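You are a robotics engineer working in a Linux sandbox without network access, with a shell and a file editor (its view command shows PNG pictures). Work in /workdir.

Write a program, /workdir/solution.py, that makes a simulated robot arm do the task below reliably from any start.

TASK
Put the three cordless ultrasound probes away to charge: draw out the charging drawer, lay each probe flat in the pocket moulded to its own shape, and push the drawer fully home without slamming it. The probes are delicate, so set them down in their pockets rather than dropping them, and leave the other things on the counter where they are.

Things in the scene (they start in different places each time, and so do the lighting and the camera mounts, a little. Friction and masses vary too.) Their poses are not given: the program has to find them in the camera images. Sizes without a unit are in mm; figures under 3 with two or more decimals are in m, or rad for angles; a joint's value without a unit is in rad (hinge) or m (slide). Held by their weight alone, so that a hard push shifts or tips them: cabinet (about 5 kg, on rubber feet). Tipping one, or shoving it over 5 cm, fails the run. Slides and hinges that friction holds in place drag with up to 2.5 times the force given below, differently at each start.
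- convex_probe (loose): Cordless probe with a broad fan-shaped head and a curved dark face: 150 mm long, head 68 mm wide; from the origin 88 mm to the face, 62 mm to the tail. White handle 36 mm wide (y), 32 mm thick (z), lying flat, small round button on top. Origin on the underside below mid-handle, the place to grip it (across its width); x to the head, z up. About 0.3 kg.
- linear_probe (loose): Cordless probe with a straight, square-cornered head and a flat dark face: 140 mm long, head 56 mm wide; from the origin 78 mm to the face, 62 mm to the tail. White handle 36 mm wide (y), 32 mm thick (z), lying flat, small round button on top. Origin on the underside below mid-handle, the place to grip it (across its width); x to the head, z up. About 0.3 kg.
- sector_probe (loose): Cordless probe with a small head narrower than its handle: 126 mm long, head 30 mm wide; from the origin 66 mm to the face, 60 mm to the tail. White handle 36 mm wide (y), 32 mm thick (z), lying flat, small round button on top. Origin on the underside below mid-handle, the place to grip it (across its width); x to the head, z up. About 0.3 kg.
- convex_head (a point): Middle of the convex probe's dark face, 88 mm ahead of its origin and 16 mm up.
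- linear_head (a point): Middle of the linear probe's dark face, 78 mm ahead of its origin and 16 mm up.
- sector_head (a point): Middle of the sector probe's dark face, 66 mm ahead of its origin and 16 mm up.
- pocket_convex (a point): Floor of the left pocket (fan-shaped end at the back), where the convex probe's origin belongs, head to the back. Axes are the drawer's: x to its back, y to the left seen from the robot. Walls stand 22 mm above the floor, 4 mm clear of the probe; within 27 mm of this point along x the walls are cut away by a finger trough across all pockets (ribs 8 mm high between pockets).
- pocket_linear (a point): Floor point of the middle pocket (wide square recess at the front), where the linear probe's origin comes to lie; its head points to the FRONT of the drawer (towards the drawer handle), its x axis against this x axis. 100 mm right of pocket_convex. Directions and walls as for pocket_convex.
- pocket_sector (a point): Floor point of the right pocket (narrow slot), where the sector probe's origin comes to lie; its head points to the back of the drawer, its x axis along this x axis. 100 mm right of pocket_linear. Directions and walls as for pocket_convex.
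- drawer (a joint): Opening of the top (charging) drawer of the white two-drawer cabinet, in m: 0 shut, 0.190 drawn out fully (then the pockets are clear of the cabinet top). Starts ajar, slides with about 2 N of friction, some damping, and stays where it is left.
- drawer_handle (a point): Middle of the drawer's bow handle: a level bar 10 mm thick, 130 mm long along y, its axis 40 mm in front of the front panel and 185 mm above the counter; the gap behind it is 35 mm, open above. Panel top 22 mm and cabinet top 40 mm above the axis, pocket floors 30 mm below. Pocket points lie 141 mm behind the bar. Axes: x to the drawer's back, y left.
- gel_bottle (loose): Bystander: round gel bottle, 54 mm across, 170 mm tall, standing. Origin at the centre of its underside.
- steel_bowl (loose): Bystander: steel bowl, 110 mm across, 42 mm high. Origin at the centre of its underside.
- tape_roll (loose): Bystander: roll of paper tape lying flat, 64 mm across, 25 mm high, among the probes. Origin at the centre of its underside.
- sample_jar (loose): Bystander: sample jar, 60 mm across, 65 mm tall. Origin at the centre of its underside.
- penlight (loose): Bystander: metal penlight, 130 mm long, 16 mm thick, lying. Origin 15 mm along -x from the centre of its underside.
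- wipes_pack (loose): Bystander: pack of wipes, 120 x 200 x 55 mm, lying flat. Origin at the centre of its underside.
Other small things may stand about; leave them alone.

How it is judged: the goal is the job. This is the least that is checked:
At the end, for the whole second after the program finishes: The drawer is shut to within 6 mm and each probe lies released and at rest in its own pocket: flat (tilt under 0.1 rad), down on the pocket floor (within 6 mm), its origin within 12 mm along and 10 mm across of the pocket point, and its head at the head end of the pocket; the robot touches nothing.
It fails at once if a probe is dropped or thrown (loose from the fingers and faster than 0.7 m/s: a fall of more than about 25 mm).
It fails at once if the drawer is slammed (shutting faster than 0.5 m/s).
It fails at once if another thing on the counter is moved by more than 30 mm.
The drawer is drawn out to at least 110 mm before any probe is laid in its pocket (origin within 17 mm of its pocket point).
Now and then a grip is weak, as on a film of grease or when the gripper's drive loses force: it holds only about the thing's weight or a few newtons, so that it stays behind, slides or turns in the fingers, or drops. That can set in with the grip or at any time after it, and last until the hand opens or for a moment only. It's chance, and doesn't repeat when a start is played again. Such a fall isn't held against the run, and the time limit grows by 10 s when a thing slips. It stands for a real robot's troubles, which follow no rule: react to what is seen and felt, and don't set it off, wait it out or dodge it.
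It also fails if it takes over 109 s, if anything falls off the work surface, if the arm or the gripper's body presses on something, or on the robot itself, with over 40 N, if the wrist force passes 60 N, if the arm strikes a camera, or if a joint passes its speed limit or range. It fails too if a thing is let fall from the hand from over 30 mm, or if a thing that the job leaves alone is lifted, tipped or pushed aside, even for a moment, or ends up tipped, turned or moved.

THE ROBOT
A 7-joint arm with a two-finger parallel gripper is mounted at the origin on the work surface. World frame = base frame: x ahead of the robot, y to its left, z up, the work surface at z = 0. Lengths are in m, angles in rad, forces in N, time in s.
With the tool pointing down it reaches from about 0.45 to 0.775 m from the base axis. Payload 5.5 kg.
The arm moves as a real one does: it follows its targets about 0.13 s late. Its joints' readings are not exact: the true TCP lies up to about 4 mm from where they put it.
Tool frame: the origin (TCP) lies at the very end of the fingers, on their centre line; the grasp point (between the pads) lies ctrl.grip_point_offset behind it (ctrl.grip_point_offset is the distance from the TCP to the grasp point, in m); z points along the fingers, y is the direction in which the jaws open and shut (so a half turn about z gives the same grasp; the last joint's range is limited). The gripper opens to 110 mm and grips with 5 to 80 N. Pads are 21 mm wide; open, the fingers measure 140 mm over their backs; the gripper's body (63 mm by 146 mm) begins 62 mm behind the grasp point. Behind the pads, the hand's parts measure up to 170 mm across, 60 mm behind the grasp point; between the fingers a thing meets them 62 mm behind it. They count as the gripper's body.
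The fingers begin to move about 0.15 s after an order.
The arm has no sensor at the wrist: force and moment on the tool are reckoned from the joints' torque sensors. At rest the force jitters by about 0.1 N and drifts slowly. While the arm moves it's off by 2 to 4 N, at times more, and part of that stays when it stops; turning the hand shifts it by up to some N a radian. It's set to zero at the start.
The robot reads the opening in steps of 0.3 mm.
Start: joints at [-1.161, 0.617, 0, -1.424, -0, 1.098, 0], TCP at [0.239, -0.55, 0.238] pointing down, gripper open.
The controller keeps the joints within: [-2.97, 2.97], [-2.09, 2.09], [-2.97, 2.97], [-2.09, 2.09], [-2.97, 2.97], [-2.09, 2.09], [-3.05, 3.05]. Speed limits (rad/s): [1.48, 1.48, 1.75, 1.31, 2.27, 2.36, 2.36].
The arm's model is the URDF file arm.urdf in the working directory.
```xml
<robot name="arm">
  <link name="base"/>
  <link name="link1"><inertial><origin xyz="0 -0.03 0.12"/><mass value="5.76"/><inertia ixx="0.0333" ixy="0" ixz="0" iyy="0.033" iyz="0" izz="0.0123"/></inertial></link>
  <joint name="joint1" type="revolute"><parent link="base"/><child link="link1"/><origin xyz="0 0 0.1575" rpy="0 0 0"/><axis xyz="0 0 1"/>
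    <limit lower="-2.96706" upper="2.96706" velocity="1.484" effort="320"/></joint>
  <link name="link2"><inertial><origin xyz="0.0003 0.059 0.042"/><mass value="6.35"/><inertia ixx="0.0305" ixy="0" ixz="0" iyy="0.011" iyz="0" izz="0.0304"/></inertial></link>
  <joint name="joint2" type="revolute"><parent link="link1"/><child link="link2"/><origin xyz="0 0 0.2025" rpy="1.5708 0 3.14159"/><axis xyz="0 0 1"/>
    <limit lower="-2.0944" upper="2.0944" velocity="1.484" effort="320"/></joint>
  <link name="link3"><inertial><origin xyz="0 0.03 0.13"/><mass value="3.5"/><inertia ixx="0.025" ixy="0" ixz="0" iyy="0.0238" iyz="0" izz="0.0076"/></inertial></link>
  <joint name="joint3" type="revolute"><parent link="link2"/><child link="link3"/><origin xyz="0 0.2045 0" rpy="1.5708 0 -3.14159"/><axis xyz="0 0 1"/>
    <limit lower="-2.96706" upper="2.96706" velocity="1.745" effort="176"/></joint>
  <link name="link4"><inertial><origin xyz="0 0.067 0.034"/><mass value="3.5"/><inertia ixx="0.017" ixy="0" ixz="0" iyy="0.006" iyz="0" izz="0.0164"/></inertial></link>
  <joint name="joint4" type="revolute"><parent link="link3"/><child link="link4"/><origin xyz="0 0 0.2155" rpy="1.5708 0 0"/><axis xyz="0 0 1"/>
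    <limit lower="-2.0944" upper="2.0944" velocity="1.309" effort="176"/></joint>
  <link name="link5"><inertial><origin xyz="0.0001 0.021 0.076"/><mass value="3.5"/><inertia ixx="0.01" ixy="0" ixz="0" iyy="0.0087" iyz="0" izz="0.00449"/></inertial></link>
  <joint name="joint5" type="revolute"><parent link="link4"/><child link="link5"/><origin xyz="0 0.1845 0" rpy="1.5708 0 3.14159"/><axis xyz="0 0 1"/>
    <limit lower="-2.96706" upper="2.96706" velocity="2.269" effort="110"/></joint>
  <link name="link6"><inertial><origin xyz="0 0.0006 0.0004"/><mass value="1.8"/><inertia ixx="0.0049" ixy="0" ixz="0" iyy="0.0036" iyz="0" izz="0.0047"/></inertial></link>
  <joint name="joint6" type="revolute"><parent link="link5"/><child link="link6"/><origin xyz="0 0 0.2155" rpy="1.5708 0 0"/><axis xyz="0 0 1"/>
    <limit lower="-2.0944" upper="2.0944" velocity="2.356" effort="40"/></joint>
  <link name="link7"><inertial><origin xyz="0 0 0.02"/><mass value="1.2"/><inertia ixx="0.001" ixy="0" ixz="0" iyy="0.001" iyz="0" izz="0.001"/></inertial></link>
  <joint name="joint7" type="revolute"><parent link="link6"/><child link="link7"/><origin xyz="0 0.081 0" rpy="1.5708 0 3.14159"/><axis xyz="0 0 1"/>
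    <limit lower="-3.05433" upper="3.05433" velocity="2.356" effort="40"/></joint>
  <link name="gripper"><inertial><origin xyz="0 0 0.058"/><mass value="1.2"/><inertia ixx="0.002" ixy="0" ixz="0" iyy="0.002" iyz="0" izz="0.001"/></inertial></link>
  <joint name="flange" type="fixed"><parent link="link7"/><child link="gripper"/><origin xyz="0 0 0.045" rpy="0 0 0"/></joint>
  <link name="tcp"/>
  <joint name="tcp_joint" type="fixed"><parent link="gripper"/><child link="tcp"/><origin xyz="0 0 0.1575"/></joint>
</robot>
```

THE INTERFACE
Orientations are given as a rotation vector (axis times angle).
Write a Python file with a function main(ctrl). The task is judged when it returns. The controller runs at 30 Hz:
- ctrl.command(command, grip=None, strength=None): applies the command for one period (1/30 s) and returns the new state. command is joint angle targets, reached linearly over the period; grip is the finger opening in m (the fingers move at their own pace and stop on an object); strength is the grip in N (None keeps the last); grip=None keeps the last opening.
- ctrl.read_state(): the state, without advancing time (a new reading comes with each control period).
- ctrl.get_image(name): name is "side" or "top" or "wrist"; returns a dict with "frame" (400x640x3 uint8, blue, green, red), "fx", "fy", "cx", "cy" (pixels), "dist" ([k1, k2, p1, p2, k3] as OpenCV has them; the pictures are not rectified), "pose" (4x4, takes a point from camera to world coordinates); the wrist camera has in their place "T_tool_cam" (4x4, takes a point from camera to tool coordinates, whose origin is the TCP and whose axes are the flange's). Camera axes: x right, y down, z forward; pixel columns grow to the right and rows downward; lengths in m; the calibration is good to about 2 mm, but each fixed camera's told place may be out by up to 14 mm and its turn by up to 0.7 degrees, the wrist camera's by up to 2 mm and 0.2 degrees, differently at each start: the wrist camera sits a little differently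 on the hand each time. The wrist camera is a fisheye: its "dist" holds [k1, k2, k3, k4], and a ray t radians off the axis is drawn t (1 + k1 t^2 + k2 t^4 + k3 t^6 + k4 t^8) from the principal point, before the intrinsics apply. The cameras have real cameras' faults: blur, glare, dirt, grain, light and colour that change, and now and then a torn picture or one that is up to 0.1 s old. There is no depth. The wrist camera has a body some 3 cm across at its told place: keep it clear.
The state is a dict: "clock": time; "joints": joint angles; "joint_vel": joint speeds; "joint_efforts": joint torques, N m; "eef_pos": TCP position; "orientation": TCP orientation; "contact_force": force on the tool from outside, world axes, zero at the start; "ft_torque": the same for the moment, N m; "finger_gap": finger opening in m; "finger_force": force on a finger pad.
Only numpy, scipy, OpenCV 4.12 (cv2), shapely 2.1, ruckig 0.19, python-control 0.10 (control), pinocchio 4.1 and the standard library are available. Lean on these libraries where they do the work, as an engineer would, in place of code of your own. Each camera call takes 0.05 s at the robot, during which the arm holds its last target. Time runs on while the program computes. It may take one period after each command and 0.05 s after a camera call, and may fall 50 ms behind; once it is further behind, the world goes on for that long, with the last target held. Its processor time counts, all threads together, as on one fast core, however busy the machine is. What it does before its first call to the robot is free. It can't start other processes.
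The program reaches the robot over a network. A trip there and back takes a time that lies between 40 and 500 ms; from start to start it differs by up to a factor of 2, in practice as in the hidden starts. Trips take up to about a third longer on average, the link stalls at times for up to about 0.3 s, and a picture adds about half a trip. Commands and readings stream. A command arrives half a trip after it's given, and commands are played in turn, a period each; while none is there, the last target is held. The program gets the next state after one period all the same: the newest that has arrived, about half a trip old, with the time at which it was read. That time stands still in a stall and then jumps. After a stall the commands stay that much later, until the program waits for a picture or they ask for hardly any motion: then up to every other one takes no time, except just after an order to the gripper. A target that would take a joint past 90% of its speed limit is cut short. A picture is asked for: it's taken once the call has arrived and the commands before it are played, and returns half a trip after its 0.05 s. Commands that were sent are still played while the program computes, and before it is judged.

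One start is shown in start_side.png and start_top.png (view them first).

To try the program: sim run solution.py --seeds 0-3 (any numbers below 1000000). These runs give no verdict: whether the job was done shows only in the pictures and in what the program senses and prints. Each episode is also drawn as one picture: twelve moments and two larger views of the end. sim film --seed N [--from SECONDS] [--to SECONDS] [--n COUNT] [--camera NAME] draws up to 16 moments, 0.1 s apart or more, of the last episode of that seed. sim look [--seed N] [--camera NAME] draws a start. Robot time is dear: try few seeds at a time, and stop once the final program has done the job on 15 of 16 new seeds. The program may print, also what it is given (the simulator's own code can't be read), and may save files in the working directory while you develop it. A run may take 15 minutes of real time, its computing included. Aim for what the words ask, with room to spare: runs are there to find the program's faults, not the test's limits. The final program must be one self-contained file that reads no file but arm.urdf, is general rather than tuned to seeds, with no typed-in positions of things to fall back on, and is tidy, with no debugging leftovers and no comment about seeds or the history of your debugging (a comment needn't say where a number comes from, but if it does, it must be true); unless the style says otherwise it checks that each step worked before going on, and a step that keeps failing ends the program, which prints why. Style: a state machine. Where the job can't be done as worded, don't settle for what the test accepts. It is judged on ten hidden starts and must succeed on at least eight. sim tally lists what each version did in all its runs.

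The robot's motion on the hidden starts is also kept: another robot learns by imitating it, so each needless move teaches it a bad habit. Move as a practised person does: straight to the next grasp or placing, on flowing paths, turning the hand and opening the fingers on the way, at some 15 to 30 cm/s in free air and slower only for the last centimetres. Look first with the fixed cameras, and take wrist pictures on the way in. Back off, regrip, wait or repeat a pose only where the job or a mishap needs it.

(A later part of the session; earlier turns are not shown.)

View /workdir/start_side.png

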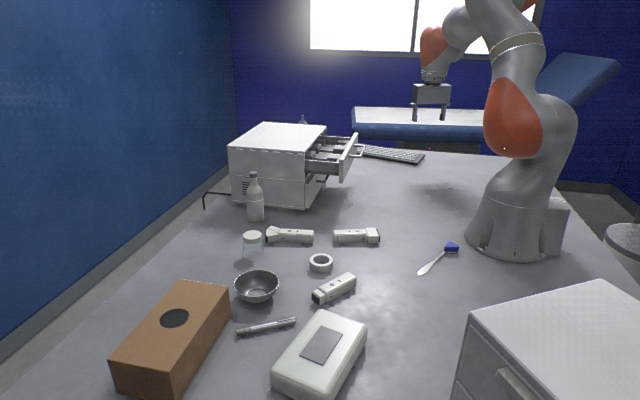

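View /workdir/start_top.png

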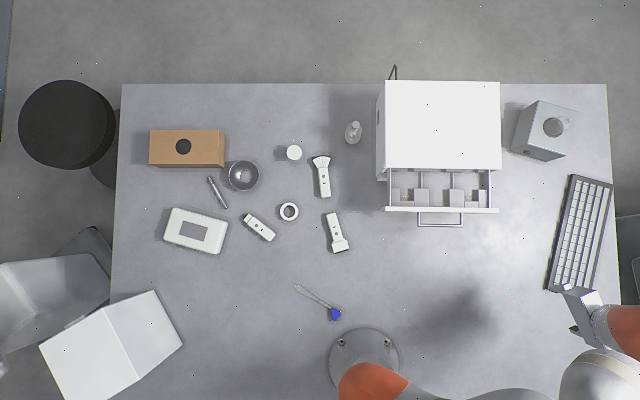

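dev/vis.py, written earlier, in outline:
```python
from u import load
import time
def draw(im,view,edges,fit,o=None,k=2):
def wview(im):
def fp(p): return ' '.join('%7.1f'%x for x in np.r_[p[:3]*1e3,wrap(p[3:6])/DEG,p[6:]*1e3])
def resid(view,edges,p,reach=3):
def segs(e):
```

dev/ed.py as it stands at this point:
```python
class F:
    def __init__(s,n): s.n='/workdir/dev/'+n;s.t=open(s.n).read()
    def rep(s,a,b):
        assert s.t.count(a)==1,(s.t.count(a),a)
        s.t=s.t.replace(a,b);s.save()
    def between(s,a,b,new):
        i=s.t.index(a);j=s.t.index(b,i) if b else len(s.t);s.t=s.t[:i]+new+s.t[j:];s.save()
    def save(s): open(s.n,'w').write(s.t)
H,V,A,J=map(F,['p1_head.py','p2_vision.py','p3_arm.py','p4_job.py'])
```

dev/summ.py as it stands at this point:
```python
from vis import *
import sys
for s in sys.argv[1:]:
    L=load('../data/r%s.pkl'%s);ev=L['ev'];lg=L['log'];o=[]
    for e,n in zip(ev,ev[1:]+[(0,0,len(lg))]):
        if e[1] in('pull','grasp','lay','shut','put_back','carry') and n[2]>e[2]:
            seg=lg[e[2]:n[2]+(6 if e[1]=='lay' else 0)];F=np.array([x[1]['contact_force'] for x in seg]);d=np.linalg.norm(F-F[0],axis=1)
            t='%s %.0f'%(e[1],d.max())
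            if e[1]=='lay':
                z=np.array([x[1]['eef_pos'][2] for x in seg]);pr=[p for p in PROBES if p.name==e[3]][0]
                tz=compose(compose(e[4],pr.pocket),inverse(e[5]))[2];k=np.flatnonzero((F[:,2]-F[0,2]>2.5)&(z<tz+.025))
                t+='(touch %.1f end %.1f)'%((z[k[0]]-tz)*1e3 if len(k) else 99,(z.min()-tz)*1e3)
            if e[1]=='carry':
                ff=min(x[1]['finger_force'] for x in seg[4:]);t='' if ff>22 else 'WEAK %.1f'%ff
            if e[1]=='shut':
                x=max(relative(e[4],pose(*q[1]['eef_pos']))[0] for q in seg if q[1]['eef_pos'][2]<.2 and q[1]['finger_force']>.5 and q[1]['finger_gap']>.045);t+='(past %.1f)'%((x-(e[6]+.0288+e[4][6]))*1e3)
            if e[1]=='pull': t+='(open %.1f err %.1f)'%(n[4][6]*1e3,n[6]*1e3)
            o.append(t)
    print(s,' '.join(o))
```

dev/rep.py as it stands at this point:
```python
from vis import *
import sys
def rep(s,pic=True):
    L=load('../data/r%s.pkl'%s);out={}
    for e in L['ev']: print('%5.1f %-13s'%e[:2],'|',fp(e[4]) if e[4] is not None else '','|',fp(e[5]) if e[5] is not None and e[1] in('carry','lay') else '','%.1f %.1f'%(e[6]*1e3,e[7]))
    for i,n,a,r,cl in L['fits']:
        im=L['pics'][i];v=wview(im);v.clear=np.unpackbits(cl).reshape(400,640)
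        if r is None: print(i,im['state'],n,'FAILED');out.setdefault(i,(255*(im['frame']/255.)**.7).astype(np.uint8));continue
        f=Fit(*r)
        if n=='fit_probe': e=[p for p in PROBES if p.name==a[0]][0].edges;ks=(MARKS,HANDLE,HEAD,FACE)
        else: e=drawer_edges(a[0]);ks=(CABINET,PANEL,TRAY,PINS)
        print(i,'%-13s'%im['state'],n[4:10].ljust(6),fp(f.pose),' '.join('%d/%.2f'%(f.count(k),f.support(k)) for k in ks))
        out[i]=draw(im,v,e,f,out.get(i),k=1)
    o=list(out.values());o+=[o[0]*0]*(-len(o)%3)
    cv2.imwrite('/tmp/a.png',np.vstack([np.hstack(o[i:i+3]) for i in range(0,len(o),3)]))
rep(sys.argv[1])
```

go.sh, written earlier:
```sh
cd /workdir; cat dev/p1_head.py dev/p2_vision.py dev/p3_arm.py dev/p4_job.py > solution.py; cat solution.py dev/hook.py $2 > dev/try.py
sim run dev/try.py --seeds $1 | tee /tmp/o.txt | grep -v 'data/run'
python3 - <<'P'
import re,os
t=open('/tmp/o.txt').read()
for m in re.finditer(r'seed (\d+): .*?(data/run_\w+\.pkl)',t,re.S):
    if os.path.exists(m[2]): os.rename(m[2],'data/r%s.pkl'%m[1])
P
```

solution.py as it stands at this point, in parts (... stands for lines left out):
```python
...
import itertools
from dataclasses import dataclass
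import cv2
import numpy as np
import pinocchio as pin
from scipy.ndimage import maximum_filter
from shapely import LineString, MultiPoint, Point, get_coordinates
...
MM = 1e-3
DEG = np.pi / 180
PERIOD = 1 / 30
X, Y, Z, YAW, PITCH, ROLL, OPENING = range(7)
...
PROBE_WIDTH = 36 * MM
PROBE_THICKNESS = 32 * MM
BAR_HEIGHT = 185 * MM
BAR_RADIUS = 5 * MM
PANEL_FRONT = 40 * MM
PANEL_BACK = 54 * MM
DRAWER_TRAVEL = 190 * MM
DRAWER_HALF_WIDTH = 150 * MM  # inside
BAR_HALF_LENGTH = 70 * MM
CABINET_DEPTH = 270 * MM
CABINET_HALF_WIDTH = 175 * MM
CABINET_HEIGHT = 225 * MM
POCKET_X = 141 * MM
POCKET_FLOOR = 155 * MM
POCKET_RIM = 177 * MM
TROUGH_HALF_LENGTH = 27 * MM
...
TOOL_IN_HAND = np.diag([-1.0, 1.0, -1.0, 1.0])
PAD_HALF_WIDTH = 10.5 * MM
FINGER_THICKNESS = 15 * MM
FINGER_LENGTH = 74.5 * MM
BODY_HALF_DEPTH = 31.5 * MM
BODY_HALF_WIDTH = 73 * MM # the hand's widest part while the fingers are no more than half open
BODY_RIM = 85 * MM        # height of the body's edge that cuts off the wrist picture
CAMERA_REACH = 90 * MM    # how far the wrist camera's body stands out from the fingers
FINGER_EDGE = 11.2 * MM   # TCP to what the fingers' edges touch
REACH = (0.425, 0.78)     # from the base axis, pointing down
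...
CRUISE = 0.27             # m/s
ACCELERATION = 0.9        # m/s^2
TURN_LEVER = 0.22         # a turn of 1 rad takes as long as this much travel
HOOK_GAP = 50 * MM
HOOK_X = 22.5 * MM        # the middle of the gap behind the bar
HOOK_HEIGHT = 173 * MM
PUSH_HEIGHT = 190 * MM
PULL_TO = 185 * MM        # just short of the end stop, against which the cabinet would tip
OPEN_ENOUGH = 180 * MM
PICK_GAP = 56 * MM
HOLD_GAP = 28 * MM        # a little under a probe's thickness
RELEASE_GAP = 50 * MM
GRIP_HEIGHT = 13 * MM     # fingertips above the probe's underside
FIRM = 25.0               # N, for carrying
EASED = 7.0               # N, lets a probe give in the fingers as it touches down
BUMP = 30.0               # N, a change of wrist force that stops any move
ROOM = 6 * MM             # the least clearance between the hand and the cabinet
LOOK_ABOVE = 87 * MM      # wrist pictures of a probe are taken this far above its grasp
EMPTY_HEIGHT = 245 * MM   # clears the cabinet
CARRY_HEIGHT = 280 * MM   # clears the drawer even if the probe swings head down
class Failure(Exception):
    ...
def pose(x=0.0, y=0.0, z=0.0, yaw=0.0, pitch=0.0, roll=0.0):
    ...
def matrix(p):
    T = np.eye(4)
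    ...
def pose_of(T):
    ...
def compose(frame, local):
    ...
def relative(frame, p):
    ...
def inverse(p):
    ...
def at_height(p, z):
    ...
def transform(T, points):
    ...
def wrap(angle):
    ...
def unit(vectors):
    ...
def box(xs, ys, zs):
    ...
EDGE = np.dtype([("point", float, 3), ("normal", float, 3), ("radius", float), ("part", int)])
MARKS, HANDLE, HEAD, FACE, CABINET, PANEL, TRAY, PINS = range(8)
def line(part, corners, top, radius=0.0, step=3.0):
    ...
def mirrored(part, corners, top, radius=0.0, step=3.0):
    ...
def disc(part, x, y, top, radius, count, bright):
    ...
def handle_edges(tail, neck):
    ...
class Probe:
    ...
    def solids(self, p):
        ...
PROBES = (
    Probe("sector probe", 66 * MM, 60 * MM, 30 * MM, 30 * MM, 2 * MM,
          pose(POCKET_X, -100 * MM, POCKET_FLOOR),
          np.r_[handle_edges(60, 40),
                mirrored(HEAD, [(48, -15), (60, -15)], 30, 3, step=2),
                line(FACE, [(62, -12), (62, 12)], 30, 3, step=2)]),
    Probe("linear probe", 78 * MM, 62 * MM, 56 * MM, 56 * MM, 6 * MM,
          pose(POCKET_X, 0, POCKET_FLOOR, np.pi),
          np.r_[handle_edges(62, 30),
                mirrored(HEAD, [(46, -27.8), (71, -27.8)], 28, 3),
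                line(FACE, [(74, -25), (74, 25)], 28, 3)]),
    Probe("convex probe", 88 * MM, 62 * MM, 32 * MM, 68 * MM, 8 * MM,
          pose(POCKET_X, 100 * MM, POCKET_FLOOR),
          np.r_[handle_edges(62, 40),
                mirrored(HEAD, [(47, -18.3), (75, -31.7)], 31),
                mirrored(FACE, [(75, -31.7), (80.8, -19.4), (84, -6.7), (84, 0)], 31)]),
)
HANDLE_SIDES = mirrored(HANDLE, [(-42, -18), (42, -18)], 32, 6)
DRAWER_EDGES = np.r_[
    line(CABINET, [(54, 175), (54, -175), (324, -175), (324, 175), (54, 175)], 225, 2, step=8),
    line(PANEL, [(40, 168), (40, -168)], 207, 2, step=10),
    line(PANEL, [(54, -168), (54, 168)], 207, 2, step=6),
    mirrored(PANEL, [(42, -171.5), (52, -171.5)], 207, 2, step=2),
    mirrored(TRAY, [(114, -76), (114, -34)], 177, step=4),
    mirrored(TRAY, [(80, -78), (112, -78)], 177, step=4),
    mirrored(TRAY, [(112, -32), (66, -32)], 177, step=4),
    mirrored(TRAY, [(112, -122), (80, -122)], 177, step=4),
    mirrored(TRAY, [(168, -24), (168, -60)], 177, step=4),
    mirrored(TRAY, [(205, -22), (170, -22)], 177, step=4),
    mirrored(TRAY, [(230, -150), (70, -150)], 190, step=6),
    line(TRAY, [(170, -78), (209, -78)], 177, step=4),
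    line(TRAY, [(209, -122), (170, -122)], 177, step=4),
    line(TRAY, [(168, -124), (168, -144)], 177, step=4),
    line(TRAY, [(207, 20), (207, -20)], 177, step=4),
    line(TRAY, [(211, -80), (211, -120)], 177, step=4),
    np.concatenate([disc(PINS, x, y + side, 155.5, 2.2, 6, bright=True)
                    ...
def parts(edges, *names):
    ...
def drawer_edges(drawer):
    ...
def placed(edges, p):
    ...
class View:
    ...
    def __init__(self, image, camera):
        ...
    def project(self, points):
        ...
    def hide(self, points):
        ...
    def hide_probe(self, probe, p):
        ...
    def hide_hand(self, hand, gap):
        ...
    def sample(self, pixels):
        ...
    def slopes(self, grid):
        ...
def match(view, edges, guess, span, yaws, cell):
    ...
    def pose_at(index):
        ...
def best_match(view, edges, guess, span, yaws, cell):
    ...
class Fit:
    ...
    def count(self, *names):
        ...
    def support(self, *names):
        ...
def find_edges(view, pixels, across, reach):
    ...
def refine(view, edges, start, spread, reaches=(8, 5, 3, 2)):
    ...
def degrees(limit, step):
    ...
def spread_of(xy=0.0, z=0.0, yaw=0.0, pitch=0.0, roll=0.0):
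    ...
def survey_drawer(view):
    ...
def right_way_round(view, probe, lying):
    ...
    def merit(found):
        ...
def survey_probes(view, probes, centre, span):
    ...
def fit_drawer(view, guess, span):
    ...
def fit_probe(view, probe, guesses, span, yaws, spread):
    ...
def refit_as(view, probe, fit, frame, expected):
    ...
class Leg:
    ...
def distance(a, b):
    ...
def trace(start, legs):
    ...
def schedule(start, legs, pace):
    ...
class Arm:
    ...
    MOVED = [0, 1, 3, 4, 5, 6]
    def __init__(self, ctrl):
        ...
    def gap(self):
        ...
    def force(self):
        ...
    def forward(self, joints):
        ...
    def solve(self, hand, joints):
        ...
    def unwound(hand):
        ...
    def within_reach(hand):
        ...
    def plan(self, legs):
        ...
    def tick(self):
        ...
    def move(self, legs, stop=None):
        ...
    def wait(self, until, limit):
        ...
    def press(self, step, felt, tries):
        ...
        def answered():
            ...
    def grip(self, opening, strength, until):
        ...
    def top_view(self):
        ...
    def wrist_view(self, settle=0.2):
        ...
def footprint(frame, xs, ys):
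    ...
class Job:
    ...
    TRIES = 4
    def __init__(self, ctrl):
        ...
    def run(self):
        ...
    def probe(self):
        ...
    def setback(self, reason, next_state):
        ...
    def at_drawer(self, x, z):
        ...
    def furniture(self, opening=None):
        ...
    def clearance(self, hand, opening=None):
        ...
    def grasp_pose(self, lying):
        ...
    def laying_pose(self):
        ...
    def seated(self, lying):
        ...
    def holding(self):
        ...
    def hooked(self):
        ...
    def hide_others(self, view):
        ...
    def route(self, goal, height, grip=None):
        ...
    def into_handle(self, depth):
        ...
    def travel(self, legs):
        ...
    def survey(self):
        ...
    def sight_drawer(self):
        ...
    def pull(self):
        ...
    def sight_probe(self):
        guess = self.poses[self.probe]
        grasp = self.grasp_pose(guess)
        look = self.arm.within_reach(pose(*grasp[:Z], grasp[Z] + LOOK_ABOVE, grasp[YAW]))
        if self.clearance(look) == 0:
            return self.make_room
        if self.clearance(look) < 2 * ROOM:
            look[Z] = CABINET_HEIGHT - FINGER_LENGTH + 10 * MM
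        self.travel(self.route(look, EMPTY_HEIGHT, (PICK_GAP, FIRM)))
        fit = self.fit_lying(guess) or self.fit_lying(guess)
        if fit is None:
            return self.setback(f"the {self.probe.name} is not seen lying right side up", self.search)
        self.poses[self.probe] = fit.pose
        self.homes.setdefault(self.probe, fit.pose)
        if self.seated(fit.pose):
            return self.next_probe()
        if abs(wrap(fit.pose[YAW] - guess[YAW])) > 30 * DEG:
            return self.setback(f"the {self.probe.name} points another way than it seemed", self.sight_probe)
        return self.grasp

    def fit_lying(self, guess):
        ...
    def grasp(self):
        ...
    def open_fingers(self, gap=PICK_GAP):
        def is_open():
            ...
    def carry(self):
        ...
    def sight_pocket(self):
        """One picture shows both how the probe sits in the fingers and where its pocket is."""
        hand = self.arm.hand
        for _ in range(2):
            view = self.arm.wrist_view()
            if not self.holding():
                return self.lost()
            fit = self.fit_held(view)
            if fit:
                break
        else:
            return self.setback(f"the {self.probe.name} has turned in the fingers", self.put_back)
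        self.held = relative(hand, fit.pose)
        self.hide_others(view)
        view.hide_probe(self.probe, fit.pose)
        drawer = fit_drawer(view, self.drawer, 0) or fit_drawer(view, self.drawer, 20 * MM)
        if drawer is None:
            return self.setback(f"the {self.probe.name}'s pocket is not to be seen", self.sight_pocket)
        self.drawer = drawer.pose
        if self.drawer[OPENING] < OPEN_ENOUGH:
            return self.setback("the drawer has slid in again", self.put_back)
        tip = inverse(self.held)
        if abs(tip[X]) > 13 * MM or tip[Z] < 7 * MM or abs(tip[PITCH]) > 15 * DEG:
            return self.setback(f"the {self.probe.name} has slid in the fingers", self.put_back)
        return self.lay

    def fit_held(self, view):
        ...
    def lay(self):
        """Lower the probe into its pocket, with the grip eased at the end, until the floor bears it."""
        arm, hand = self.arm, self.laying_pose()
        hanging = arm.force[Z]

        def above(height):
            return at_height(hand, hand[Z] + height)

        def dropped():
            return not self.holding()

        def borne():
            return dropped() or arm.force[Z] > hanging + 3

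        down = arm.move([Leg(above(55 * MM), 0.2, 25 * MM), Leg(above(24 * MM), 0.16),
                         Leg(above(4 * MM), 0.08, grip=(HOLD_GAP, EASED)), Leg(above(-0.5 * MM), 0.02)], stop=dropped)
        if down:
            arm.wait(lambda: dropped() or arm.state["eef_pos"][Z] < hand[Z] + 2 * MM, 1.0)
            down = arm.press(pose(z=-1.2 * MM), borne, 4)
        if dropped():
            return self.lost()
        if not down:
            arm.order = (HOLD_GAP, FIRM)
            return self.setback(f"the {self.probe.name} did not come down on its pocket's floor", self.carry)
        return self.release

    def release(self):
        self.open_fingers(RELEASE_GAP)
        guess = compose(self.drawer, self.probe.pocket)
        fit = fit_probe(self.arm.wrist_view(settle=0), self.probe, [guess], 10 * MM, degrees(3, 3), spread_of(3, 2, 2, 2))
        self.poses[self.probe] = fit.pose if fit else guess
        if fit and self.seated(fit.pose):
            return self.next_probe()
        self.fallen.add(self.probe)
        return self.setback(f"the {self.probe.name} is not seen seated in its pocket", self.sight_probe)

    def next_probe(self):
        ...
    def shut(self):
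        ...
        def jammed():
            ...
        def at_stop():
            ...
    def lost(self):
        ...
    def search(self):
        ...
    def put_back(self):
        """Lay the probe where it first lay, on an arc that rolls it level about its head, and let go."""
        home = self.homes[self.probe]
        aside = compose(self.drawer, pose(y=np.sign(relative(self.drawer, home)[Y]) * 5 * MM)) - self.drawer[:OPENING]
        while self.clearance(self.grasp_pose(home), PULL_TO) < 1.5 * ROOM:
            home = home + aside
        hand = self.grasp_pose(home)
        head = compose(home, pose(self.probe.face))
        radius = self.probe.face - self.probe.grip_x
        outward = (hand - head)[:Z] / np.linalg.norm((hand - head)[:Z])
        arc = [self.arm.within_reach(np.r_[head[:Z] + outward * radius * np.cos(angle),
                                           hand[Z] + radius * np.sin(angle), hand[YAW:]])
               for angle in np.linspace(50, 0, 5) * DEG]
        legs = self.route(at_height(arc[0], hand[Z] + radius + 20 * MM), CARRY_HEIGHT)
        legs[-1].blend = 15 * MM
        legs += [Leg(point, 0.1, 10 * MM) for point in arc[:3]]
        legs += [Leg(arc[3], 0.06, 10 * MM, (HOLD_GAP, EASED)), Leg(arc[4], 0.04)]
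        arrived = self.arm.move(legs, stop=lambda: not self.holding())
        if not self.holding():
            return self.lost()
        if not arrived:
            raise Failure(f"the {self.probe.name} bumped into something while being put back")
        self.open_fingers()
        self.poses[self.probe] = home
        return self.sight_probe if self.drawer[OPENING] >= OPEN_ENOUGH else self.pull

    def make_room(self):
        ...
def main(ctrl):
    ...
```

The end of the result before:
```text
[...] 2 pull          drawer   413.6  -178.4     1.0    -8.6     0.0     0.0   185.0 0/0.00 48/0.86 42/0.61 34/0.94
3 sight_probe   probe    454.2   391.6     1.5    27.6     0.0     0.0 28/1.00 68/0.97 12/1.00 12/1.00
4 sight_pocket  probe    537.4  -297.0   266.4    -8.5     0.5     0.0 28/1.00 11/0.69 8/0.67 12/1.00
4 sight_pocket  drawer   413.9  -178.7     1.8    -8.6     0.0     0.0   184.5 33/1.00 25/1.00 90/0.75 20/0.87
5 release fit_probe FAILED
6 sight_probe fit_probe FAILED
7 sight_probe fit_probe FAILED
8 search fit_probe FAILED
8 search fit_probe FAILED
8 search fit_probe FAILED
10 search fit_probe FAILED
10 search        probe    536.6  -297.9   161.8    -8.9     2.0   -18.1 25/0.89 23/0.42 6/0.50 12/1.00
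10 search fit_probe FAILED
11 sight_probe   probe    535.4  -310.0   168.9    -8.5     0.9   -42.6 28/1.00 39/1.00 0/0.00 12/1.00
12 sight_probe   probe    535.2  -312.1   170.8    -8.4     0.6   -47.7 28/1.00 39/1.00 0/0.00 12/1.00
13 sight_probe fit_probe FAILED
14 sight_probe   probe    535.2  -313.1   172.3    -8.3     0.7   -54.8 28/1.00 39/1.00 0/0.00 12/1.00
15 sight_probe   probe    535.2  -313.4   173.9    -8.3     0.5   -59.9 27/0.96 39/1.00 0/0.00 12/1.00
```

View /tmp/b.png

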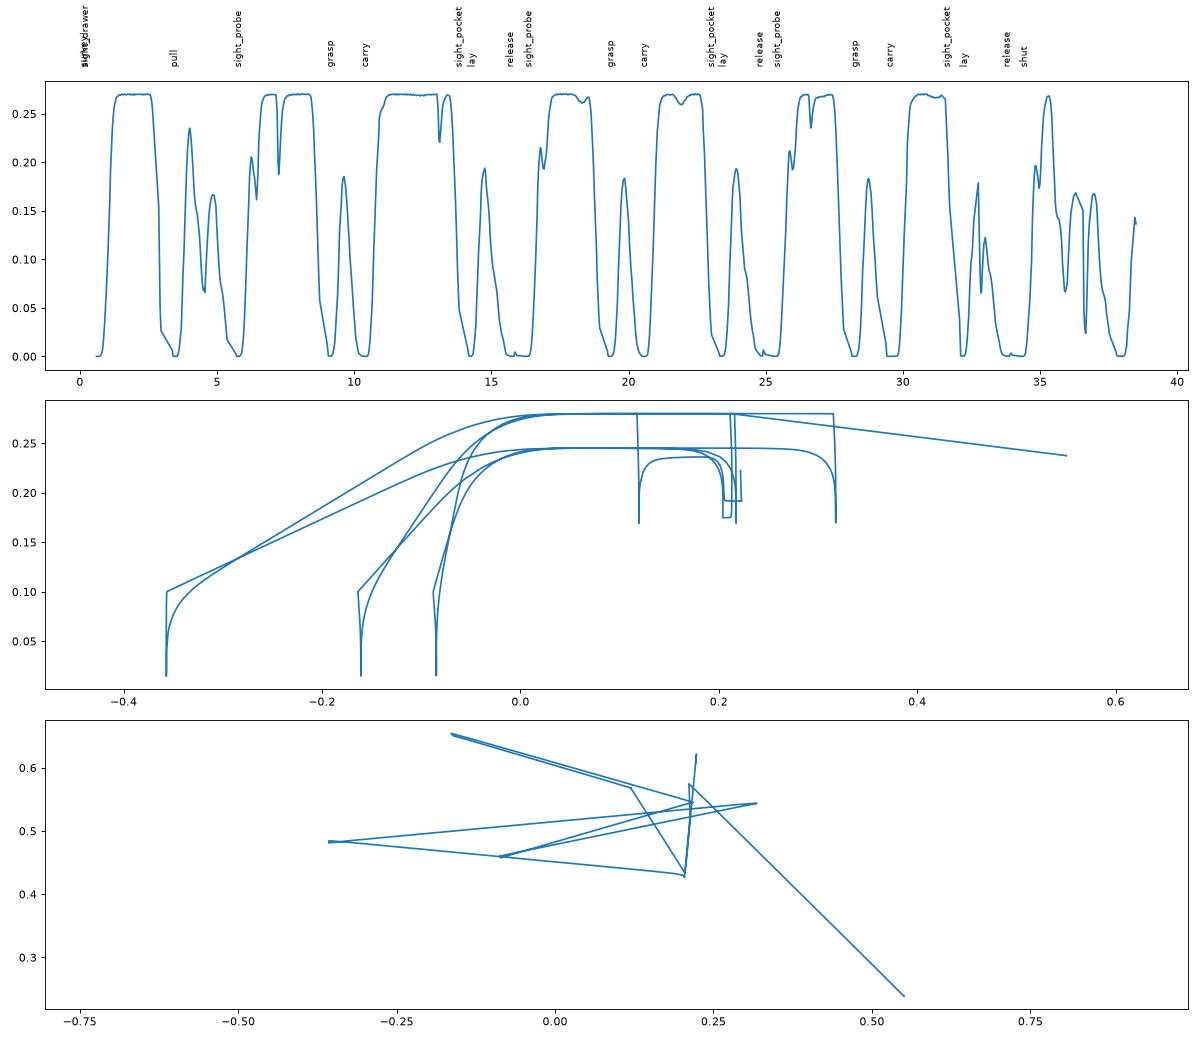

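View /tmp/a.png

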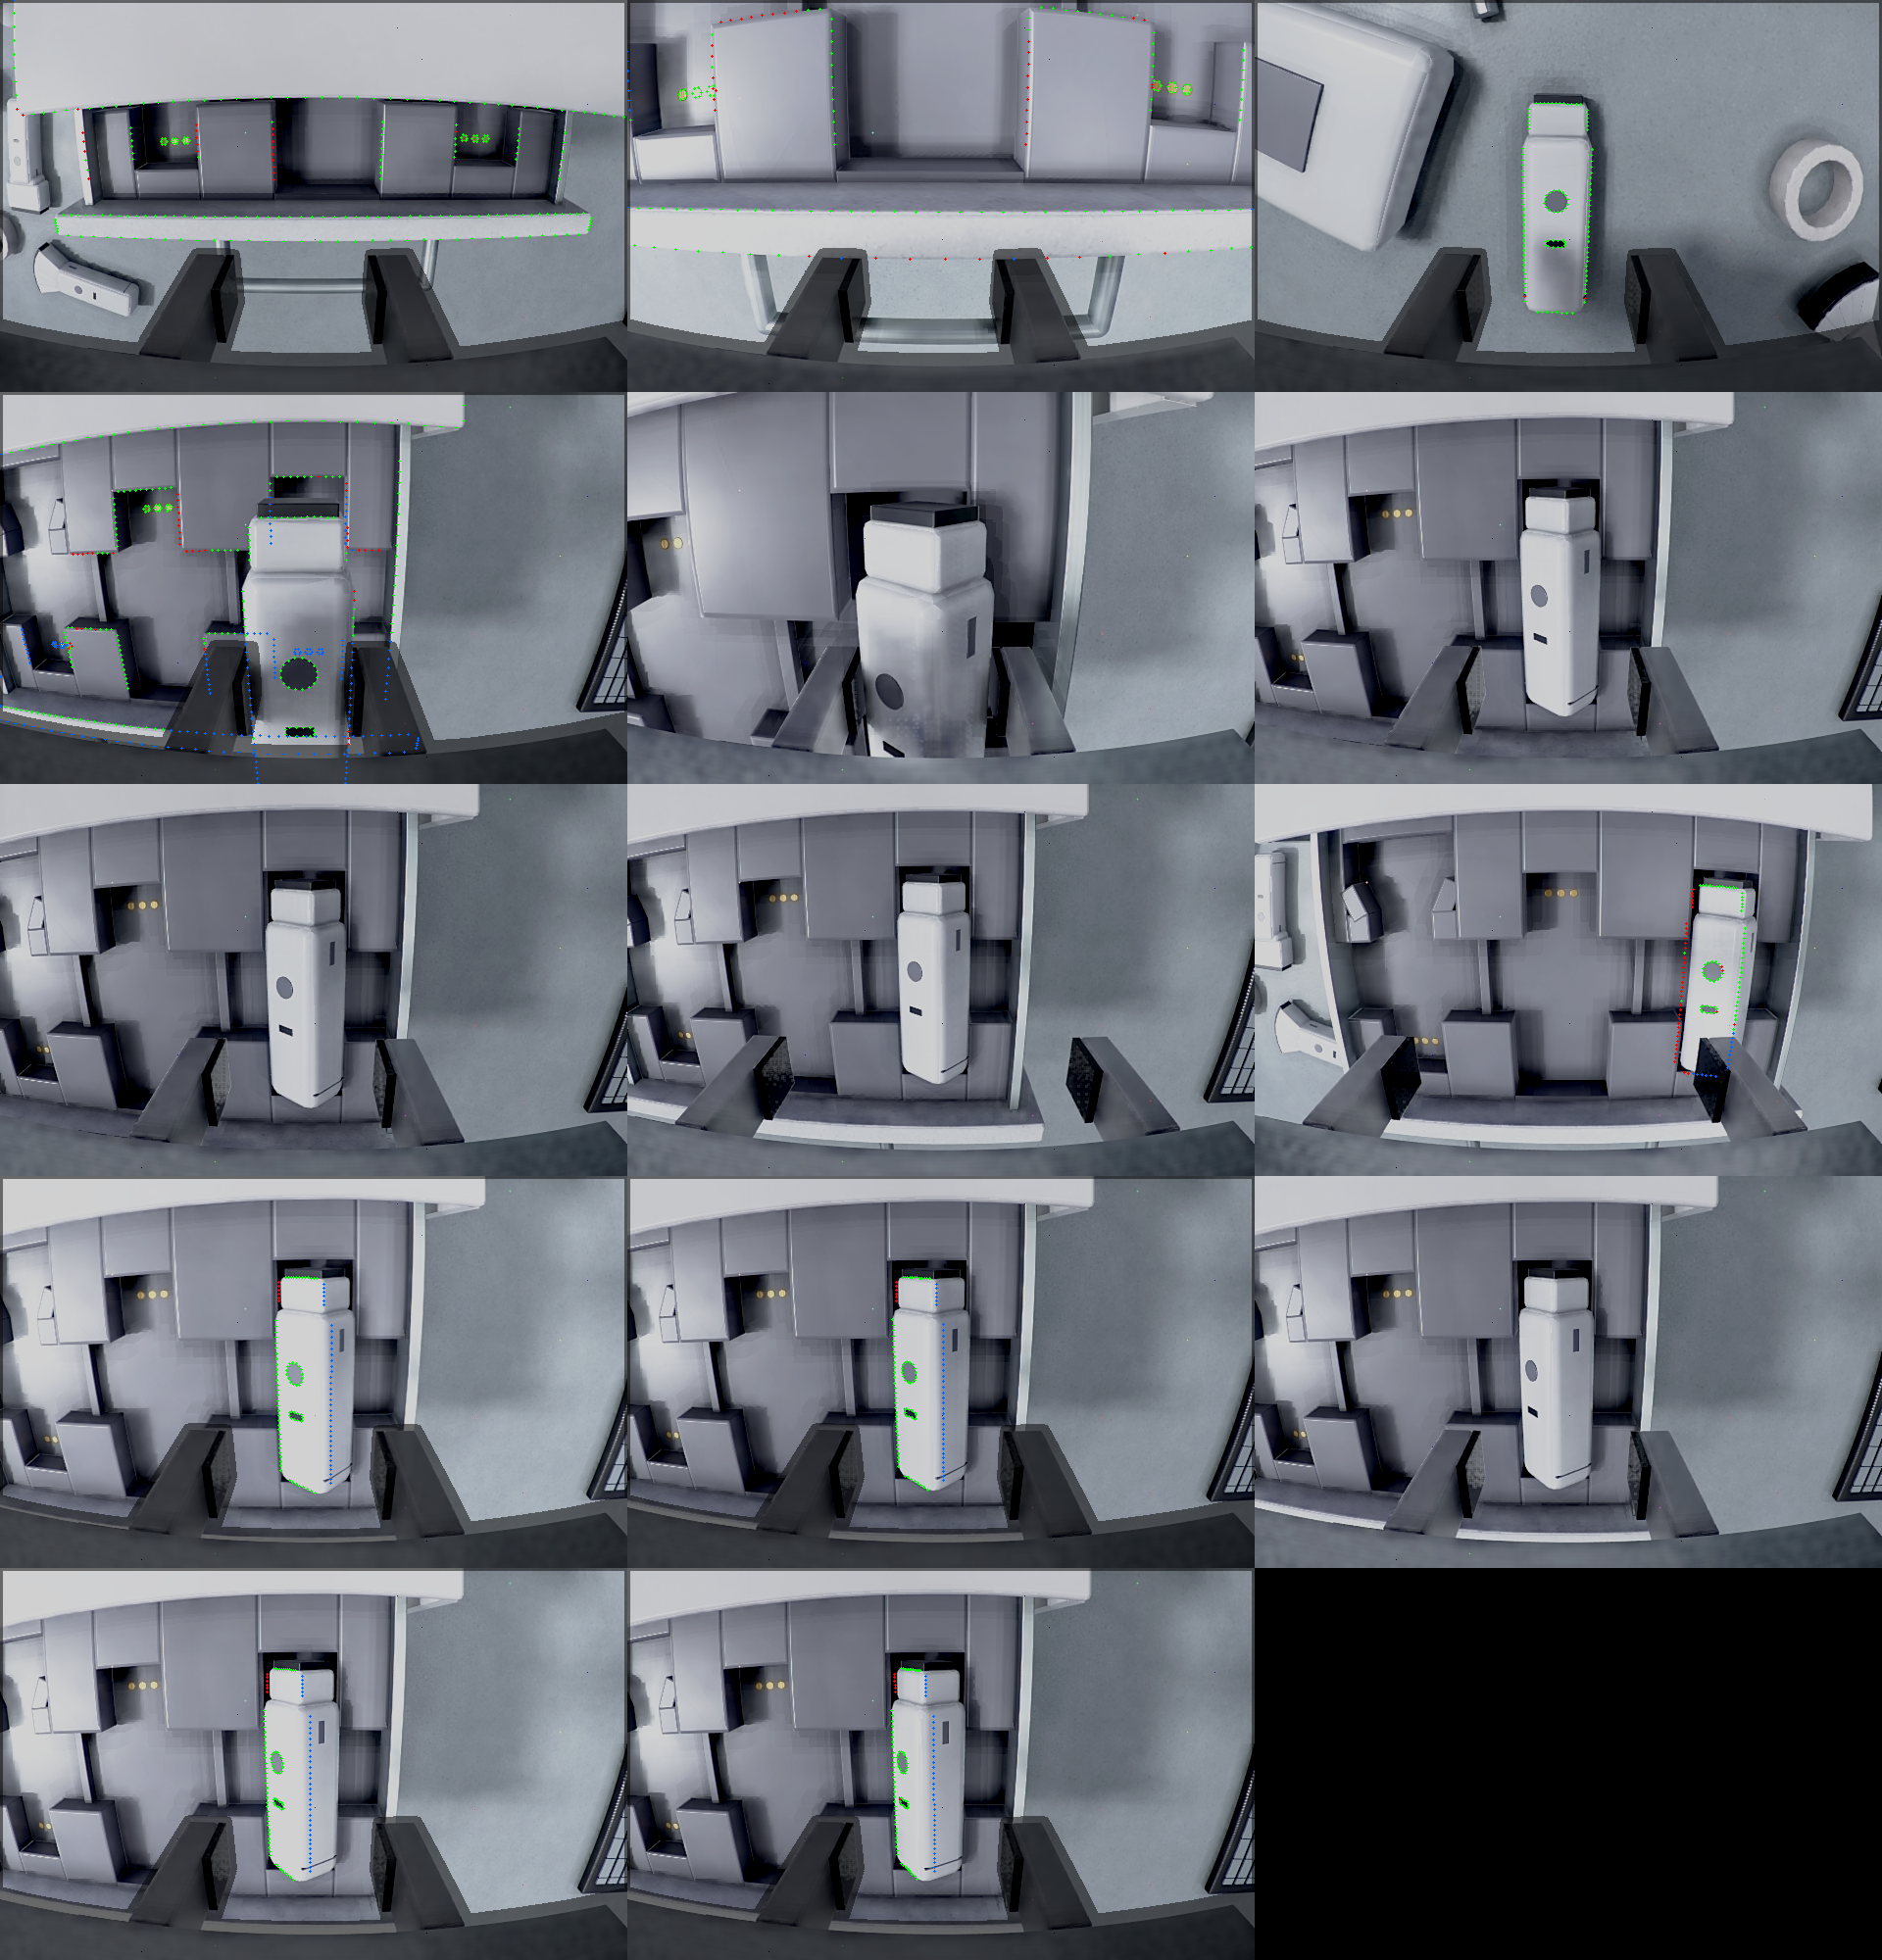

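```bash
cd /workdir/dev; python3 - <<'E'
from vis import *
import glob
o=[]
for f in glob.glob('../data/r[0-9]*.pkl'):
    L=load(f);ev=L['ev'];lg=L['log']
    for e,n in zip(ev,ev[1:]):
        if e[1]=='lay':
            seg=lg[e[2]:n[2]];F=np.array([x[1]['contact_force'][2] for x in seg]);z=np.array([x[1]['eef_pos'][2] for x in seg]);z-=z.min()
            o.append(round(float((F-F[0])[(z>.007)&(z<.03)].max()),1))
print(sorted(o))
E
python3 - <<'E'
from ed import *
J.between("        def dropped():\n            return not self.holding()","    def release(",'''        def borne():
            return not self.holding() or arm.force[Z] > hanging + 3

        def trouble():
            loads.append((arm.state["eef_pos"][Z] - hand[Z], arm.force[Z] - hanging))
            return not self.holding() or any(height > 7 * MM and load > 8 for height, load in loads)

        arm.move([Leg(above(55 * MM), 0.2, 25 * MM), Leg(above(24 * MM), 0.16),
                  Leg(above(4 * MM), 0.08, grip=(HOLD_GAP, EASED)), Leg(above(-0.3 * MM), 0.02)], stop=trouble)
        arm.wait(lambda: trouble() or arm.state["eef_pos"][Z] < hand[Z] + 2 * MM, 1.0)
        down = arm.hand[Z] < hand[Z] and not trouble() and arm.press(pose(z=-1.2 * MM), borne, 4)
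        if not self.holding():
            return self.lost()
        if not down:
            arm.order = (HOLD_GAP, FIRM)
            return self.setback(f"the {self.probe.name} did not come down on its pocket's floor", self.carry)
        return self.release

''')
J.rep("        hanging = arm.force[Z]\n","        hanging = arm.force[Z]\n        loads = []  # (height, load) on the way down; an early load means that it has met the rim\n")
J.between("        arrived = self.arm.move(legs","        if not self.holding():\n            return self.lost()\n        if not arrived",'''        hanging = self.arm.force[Z]
        arrived = self.arm.move(legs, stop=lambda: not self.holding())
        if arrived:
            self.arm.press(pose(z=-2 * MM), lambda: self.arm.force[Z] > hanging + 6, 3)
''')
J.rep("        if self.seated(fit.pose):\n            return self.next_probe()\n        if abs(wrap","        if self.seated(fit.pose):\n            return self.next_probe()\n        if abs(fit.pose[ROLL]) > 40 * DEG:\n            raise Failure(f\"the {self.probe.name} has rolled too far onto its side to be gripped\")\n        if abs(wrap")
J.rep("tip[Z] < 7 * MM or","not 7 * MM < tip[Z] < 24 * MM or")
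E
bash go.sh 13 dev/rim.py | grep -v drawn;  python3 summ.py 13; python3 rep.py 13 | grep -v '|'
```

```text
[-1.5, -1.4, -1.2, -0.8, -0.5, -0.4, -0.4, -0.4, -0.2, -0.2, -0.2, -0.1, -0.1, -0.1, 0.0, 0.1, 0.1, 0.2, 0.2, 0.2, 0.2, 0.3, 0.3, 0.3, 0.3, 0.5, 0.5, 0.5, 0.6, 0.6, 0.6, 0.6, 0.7, 0.7, 0.7, 0.8, 0.8, 0.9, 0.9, 1.0, 1.0, 1.1, 1.1, 1.2, 1.3, 1.4, 1.5, 1.6, 1.6, 1.8, 1.9, 2.5, 16.2]
seed 13: ran (82.06 s, 0.68 s of it while the program computed)
  peaks (forces smoothed over 0.04 s; joint_speed as a share of its limit): {'wrist_N': 24.45, 'joint_speed': 0.46}
  printed:
    15.7 s: the sector probe did not come down on its pocket's floor
    17.4 s: the sector probe has turned in the fingers
    33.1 s: the sector probe is in its pocket
    38.4 s: the linear probe slipped out of the fingers
    45.7 s: the linear probe is not seen seated in its pocket
    49.1 s: the linear probe slipped out of the fingers
    54.7 s: the linear probe is in its pocket
    62.5 s: the convex probe did not come down on its pocket's floor
    64.2 s: the convex probe has turned in the fingers
    76.5 s: the convex probe is in its pocket
    80.5 s: the drawer is shut
1 run
13 pull 10(open 185.0 err 0.0) grasp 3  lay 28(touch 20.4 end 2.6)  put_back 12 grasp 3  lay 18(touch 0.4 end 0.2) grasp 4 WEAK 0.0 grasp 4  lay 18(touch 15.8 end 0.2) grasp 4 WEAK 0.0 grasp 8  lay 11(touch 0.0 end -0.1) grasp 4  lay 21(touch 21.4 end 3.0) WEAK 7.0 put_back 11 grasp 4  lay 16(touch 0.5 end 0.1) shut 12(past -0.2)
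1 sight_drawer  drawer   532.0  -195.8     2.2    -8.5     0.0     0.0    65.2 49/0.94 100/1.00 38/0.68 36/1.00
2 pull          drawer   413.5  -178.5     1.0    -8.5     0.0     0.0   185.0 0/0.00 48/0.86 41/0.59 34/0.94
3 sight_probe   probe    454.2   391.6     1.5    27.6     0.0     0.0 28/1.00 68/0.97 12/1.00 12/1.00
4 sight_pocket  probe    537.3  -297.0   266.4    -8.4     0.5     0.0 28/1.00 11/0.69 8/0.67 12/1.00
4 sight_pocket  drawer   413.9  -178.7     1.8    -8.5     0.0     0.0   184.6 33/1.00 25/1.00 93/0.78 20/0.87
5 sight_pocket fit_probe FAILED
5 sight_pocket fit_probe FAILED
6 sight_pocket fit_probe FAILED
6 sight_pocket fit_probe FAILED
7 sight_probe   probe    457.9   383.6     2.1    27.2     0.0     0.0 28/1.00 68/0.97 12/1.00 12/1.00
8 sight_pocket  probe    538.2  -297.9   266.8    -8.6     0.4     0.0 28/1.00 11/0.65 11/0.92 12/1.00
8 sight_pocket  drawer   414.0  -178.9     1.6    -8.6     0.0     0.0   184.3 31/0.94 25/1.00 90/0.77 18/0.78
9 release       probe    538.2  -298.6   157.0    -8.4     0.7     0.0 28/1.00 33/0.82 12/1.00 12/1.00
10 sight_probe   probe    651.2   143.8     1.1   165.0     0.0     0.0 28/1.00 58/1.00 14/0.88 17/1.00
11 sight_probe   probe    651.8   144.4     1.8   164.9     0.4    -0.3 28/1.00 57/0.98 14/0.88 17/1.00
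12 sight_pocket  probe    553.3  -199.2   267.3   171.5     0.4     0.0 28/1.00 31/0.97 0/0.00 0/0.00
12 sight_pocket  drawer   413.9  -178.5     1.5    -8.5     0.0     0.0   184.1 45/0.96 38/1.00 93/0.85 18/1.00
13 release       probe    544.4  -198.0   163.7   171.4    -5.8     0.0 28/1.00 57/0.95 0/0.00 0/0.00
14 sight_probe   probe    544.1  -197.6   163.3   171.4    -6.6    -0.3 28/1.00 66/1.00 16/1.00 17/1.00
15 sight_probe   probe    544.6  -197.1   163.8   171.4    -6.3     0.0 28/1.00 62/0.94 16/1.00 17/1.00
16 sight_pocket  probe    553.3  -198.7   267.0   171.5     0.1     0.0 28/1.00 31/0.97 0/0.00 0/0.00
16 sight_pocket  drawer   414.0  -178.2     1.7    -8.5     0.0     0.0   184.2 41/0.87 38/1.00 104/0.95 18/1.00
17 release       probe    553.3  -199.1   156.3   171.5     0.4     0.0 28/1.00 54/0.93 0/0.00 0/0.00
18 sight_probe   probe    464.2   104.4     1.7    65.7     0.0     0.0 28/1.00 70/0.97 20/1.00 22/1.00
19 sight_pocket  probe    567.9   -99.5   266.5    -8.5     0.3     0.0 22/1.00 11/0.85 12/0.60 22/1.00
19 sight_pocket  drawer   414.0  -178.2     1.7    -8.6     0.0     0.0   184.3 34/0.97 11/0.92 30/0.77 0/0.00
20 sight_pocket fit_probe FAILED
20 sight_pocket fit_probe FAILED
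21 sight_pocket fit_probe FAILED
21 sight_pocket fit_probe FAILED
22 sight_probe   probe    459.2   106.2     1.7    66.8     0.0     0.0 28/1.00 68/0.94 20/1.00 22/1.00
23 sight_pocket  probe    568.1   -99.7   266.7    -8.6     0.5     0.0 22/1.00 11/0.85 14/0.70 22/1.00
23 sight_pocket  drawer   414.0  -178.1     1.6    -8.6     0.0     0.0   184.3 35/1.00 11/0.92 30/0.79 0/0.00
24 release       probe    567.9  -100.2   157.1    -8.7     0.5     0.0 22/1.00 34/0.89 20/1.00 22/1.00
```

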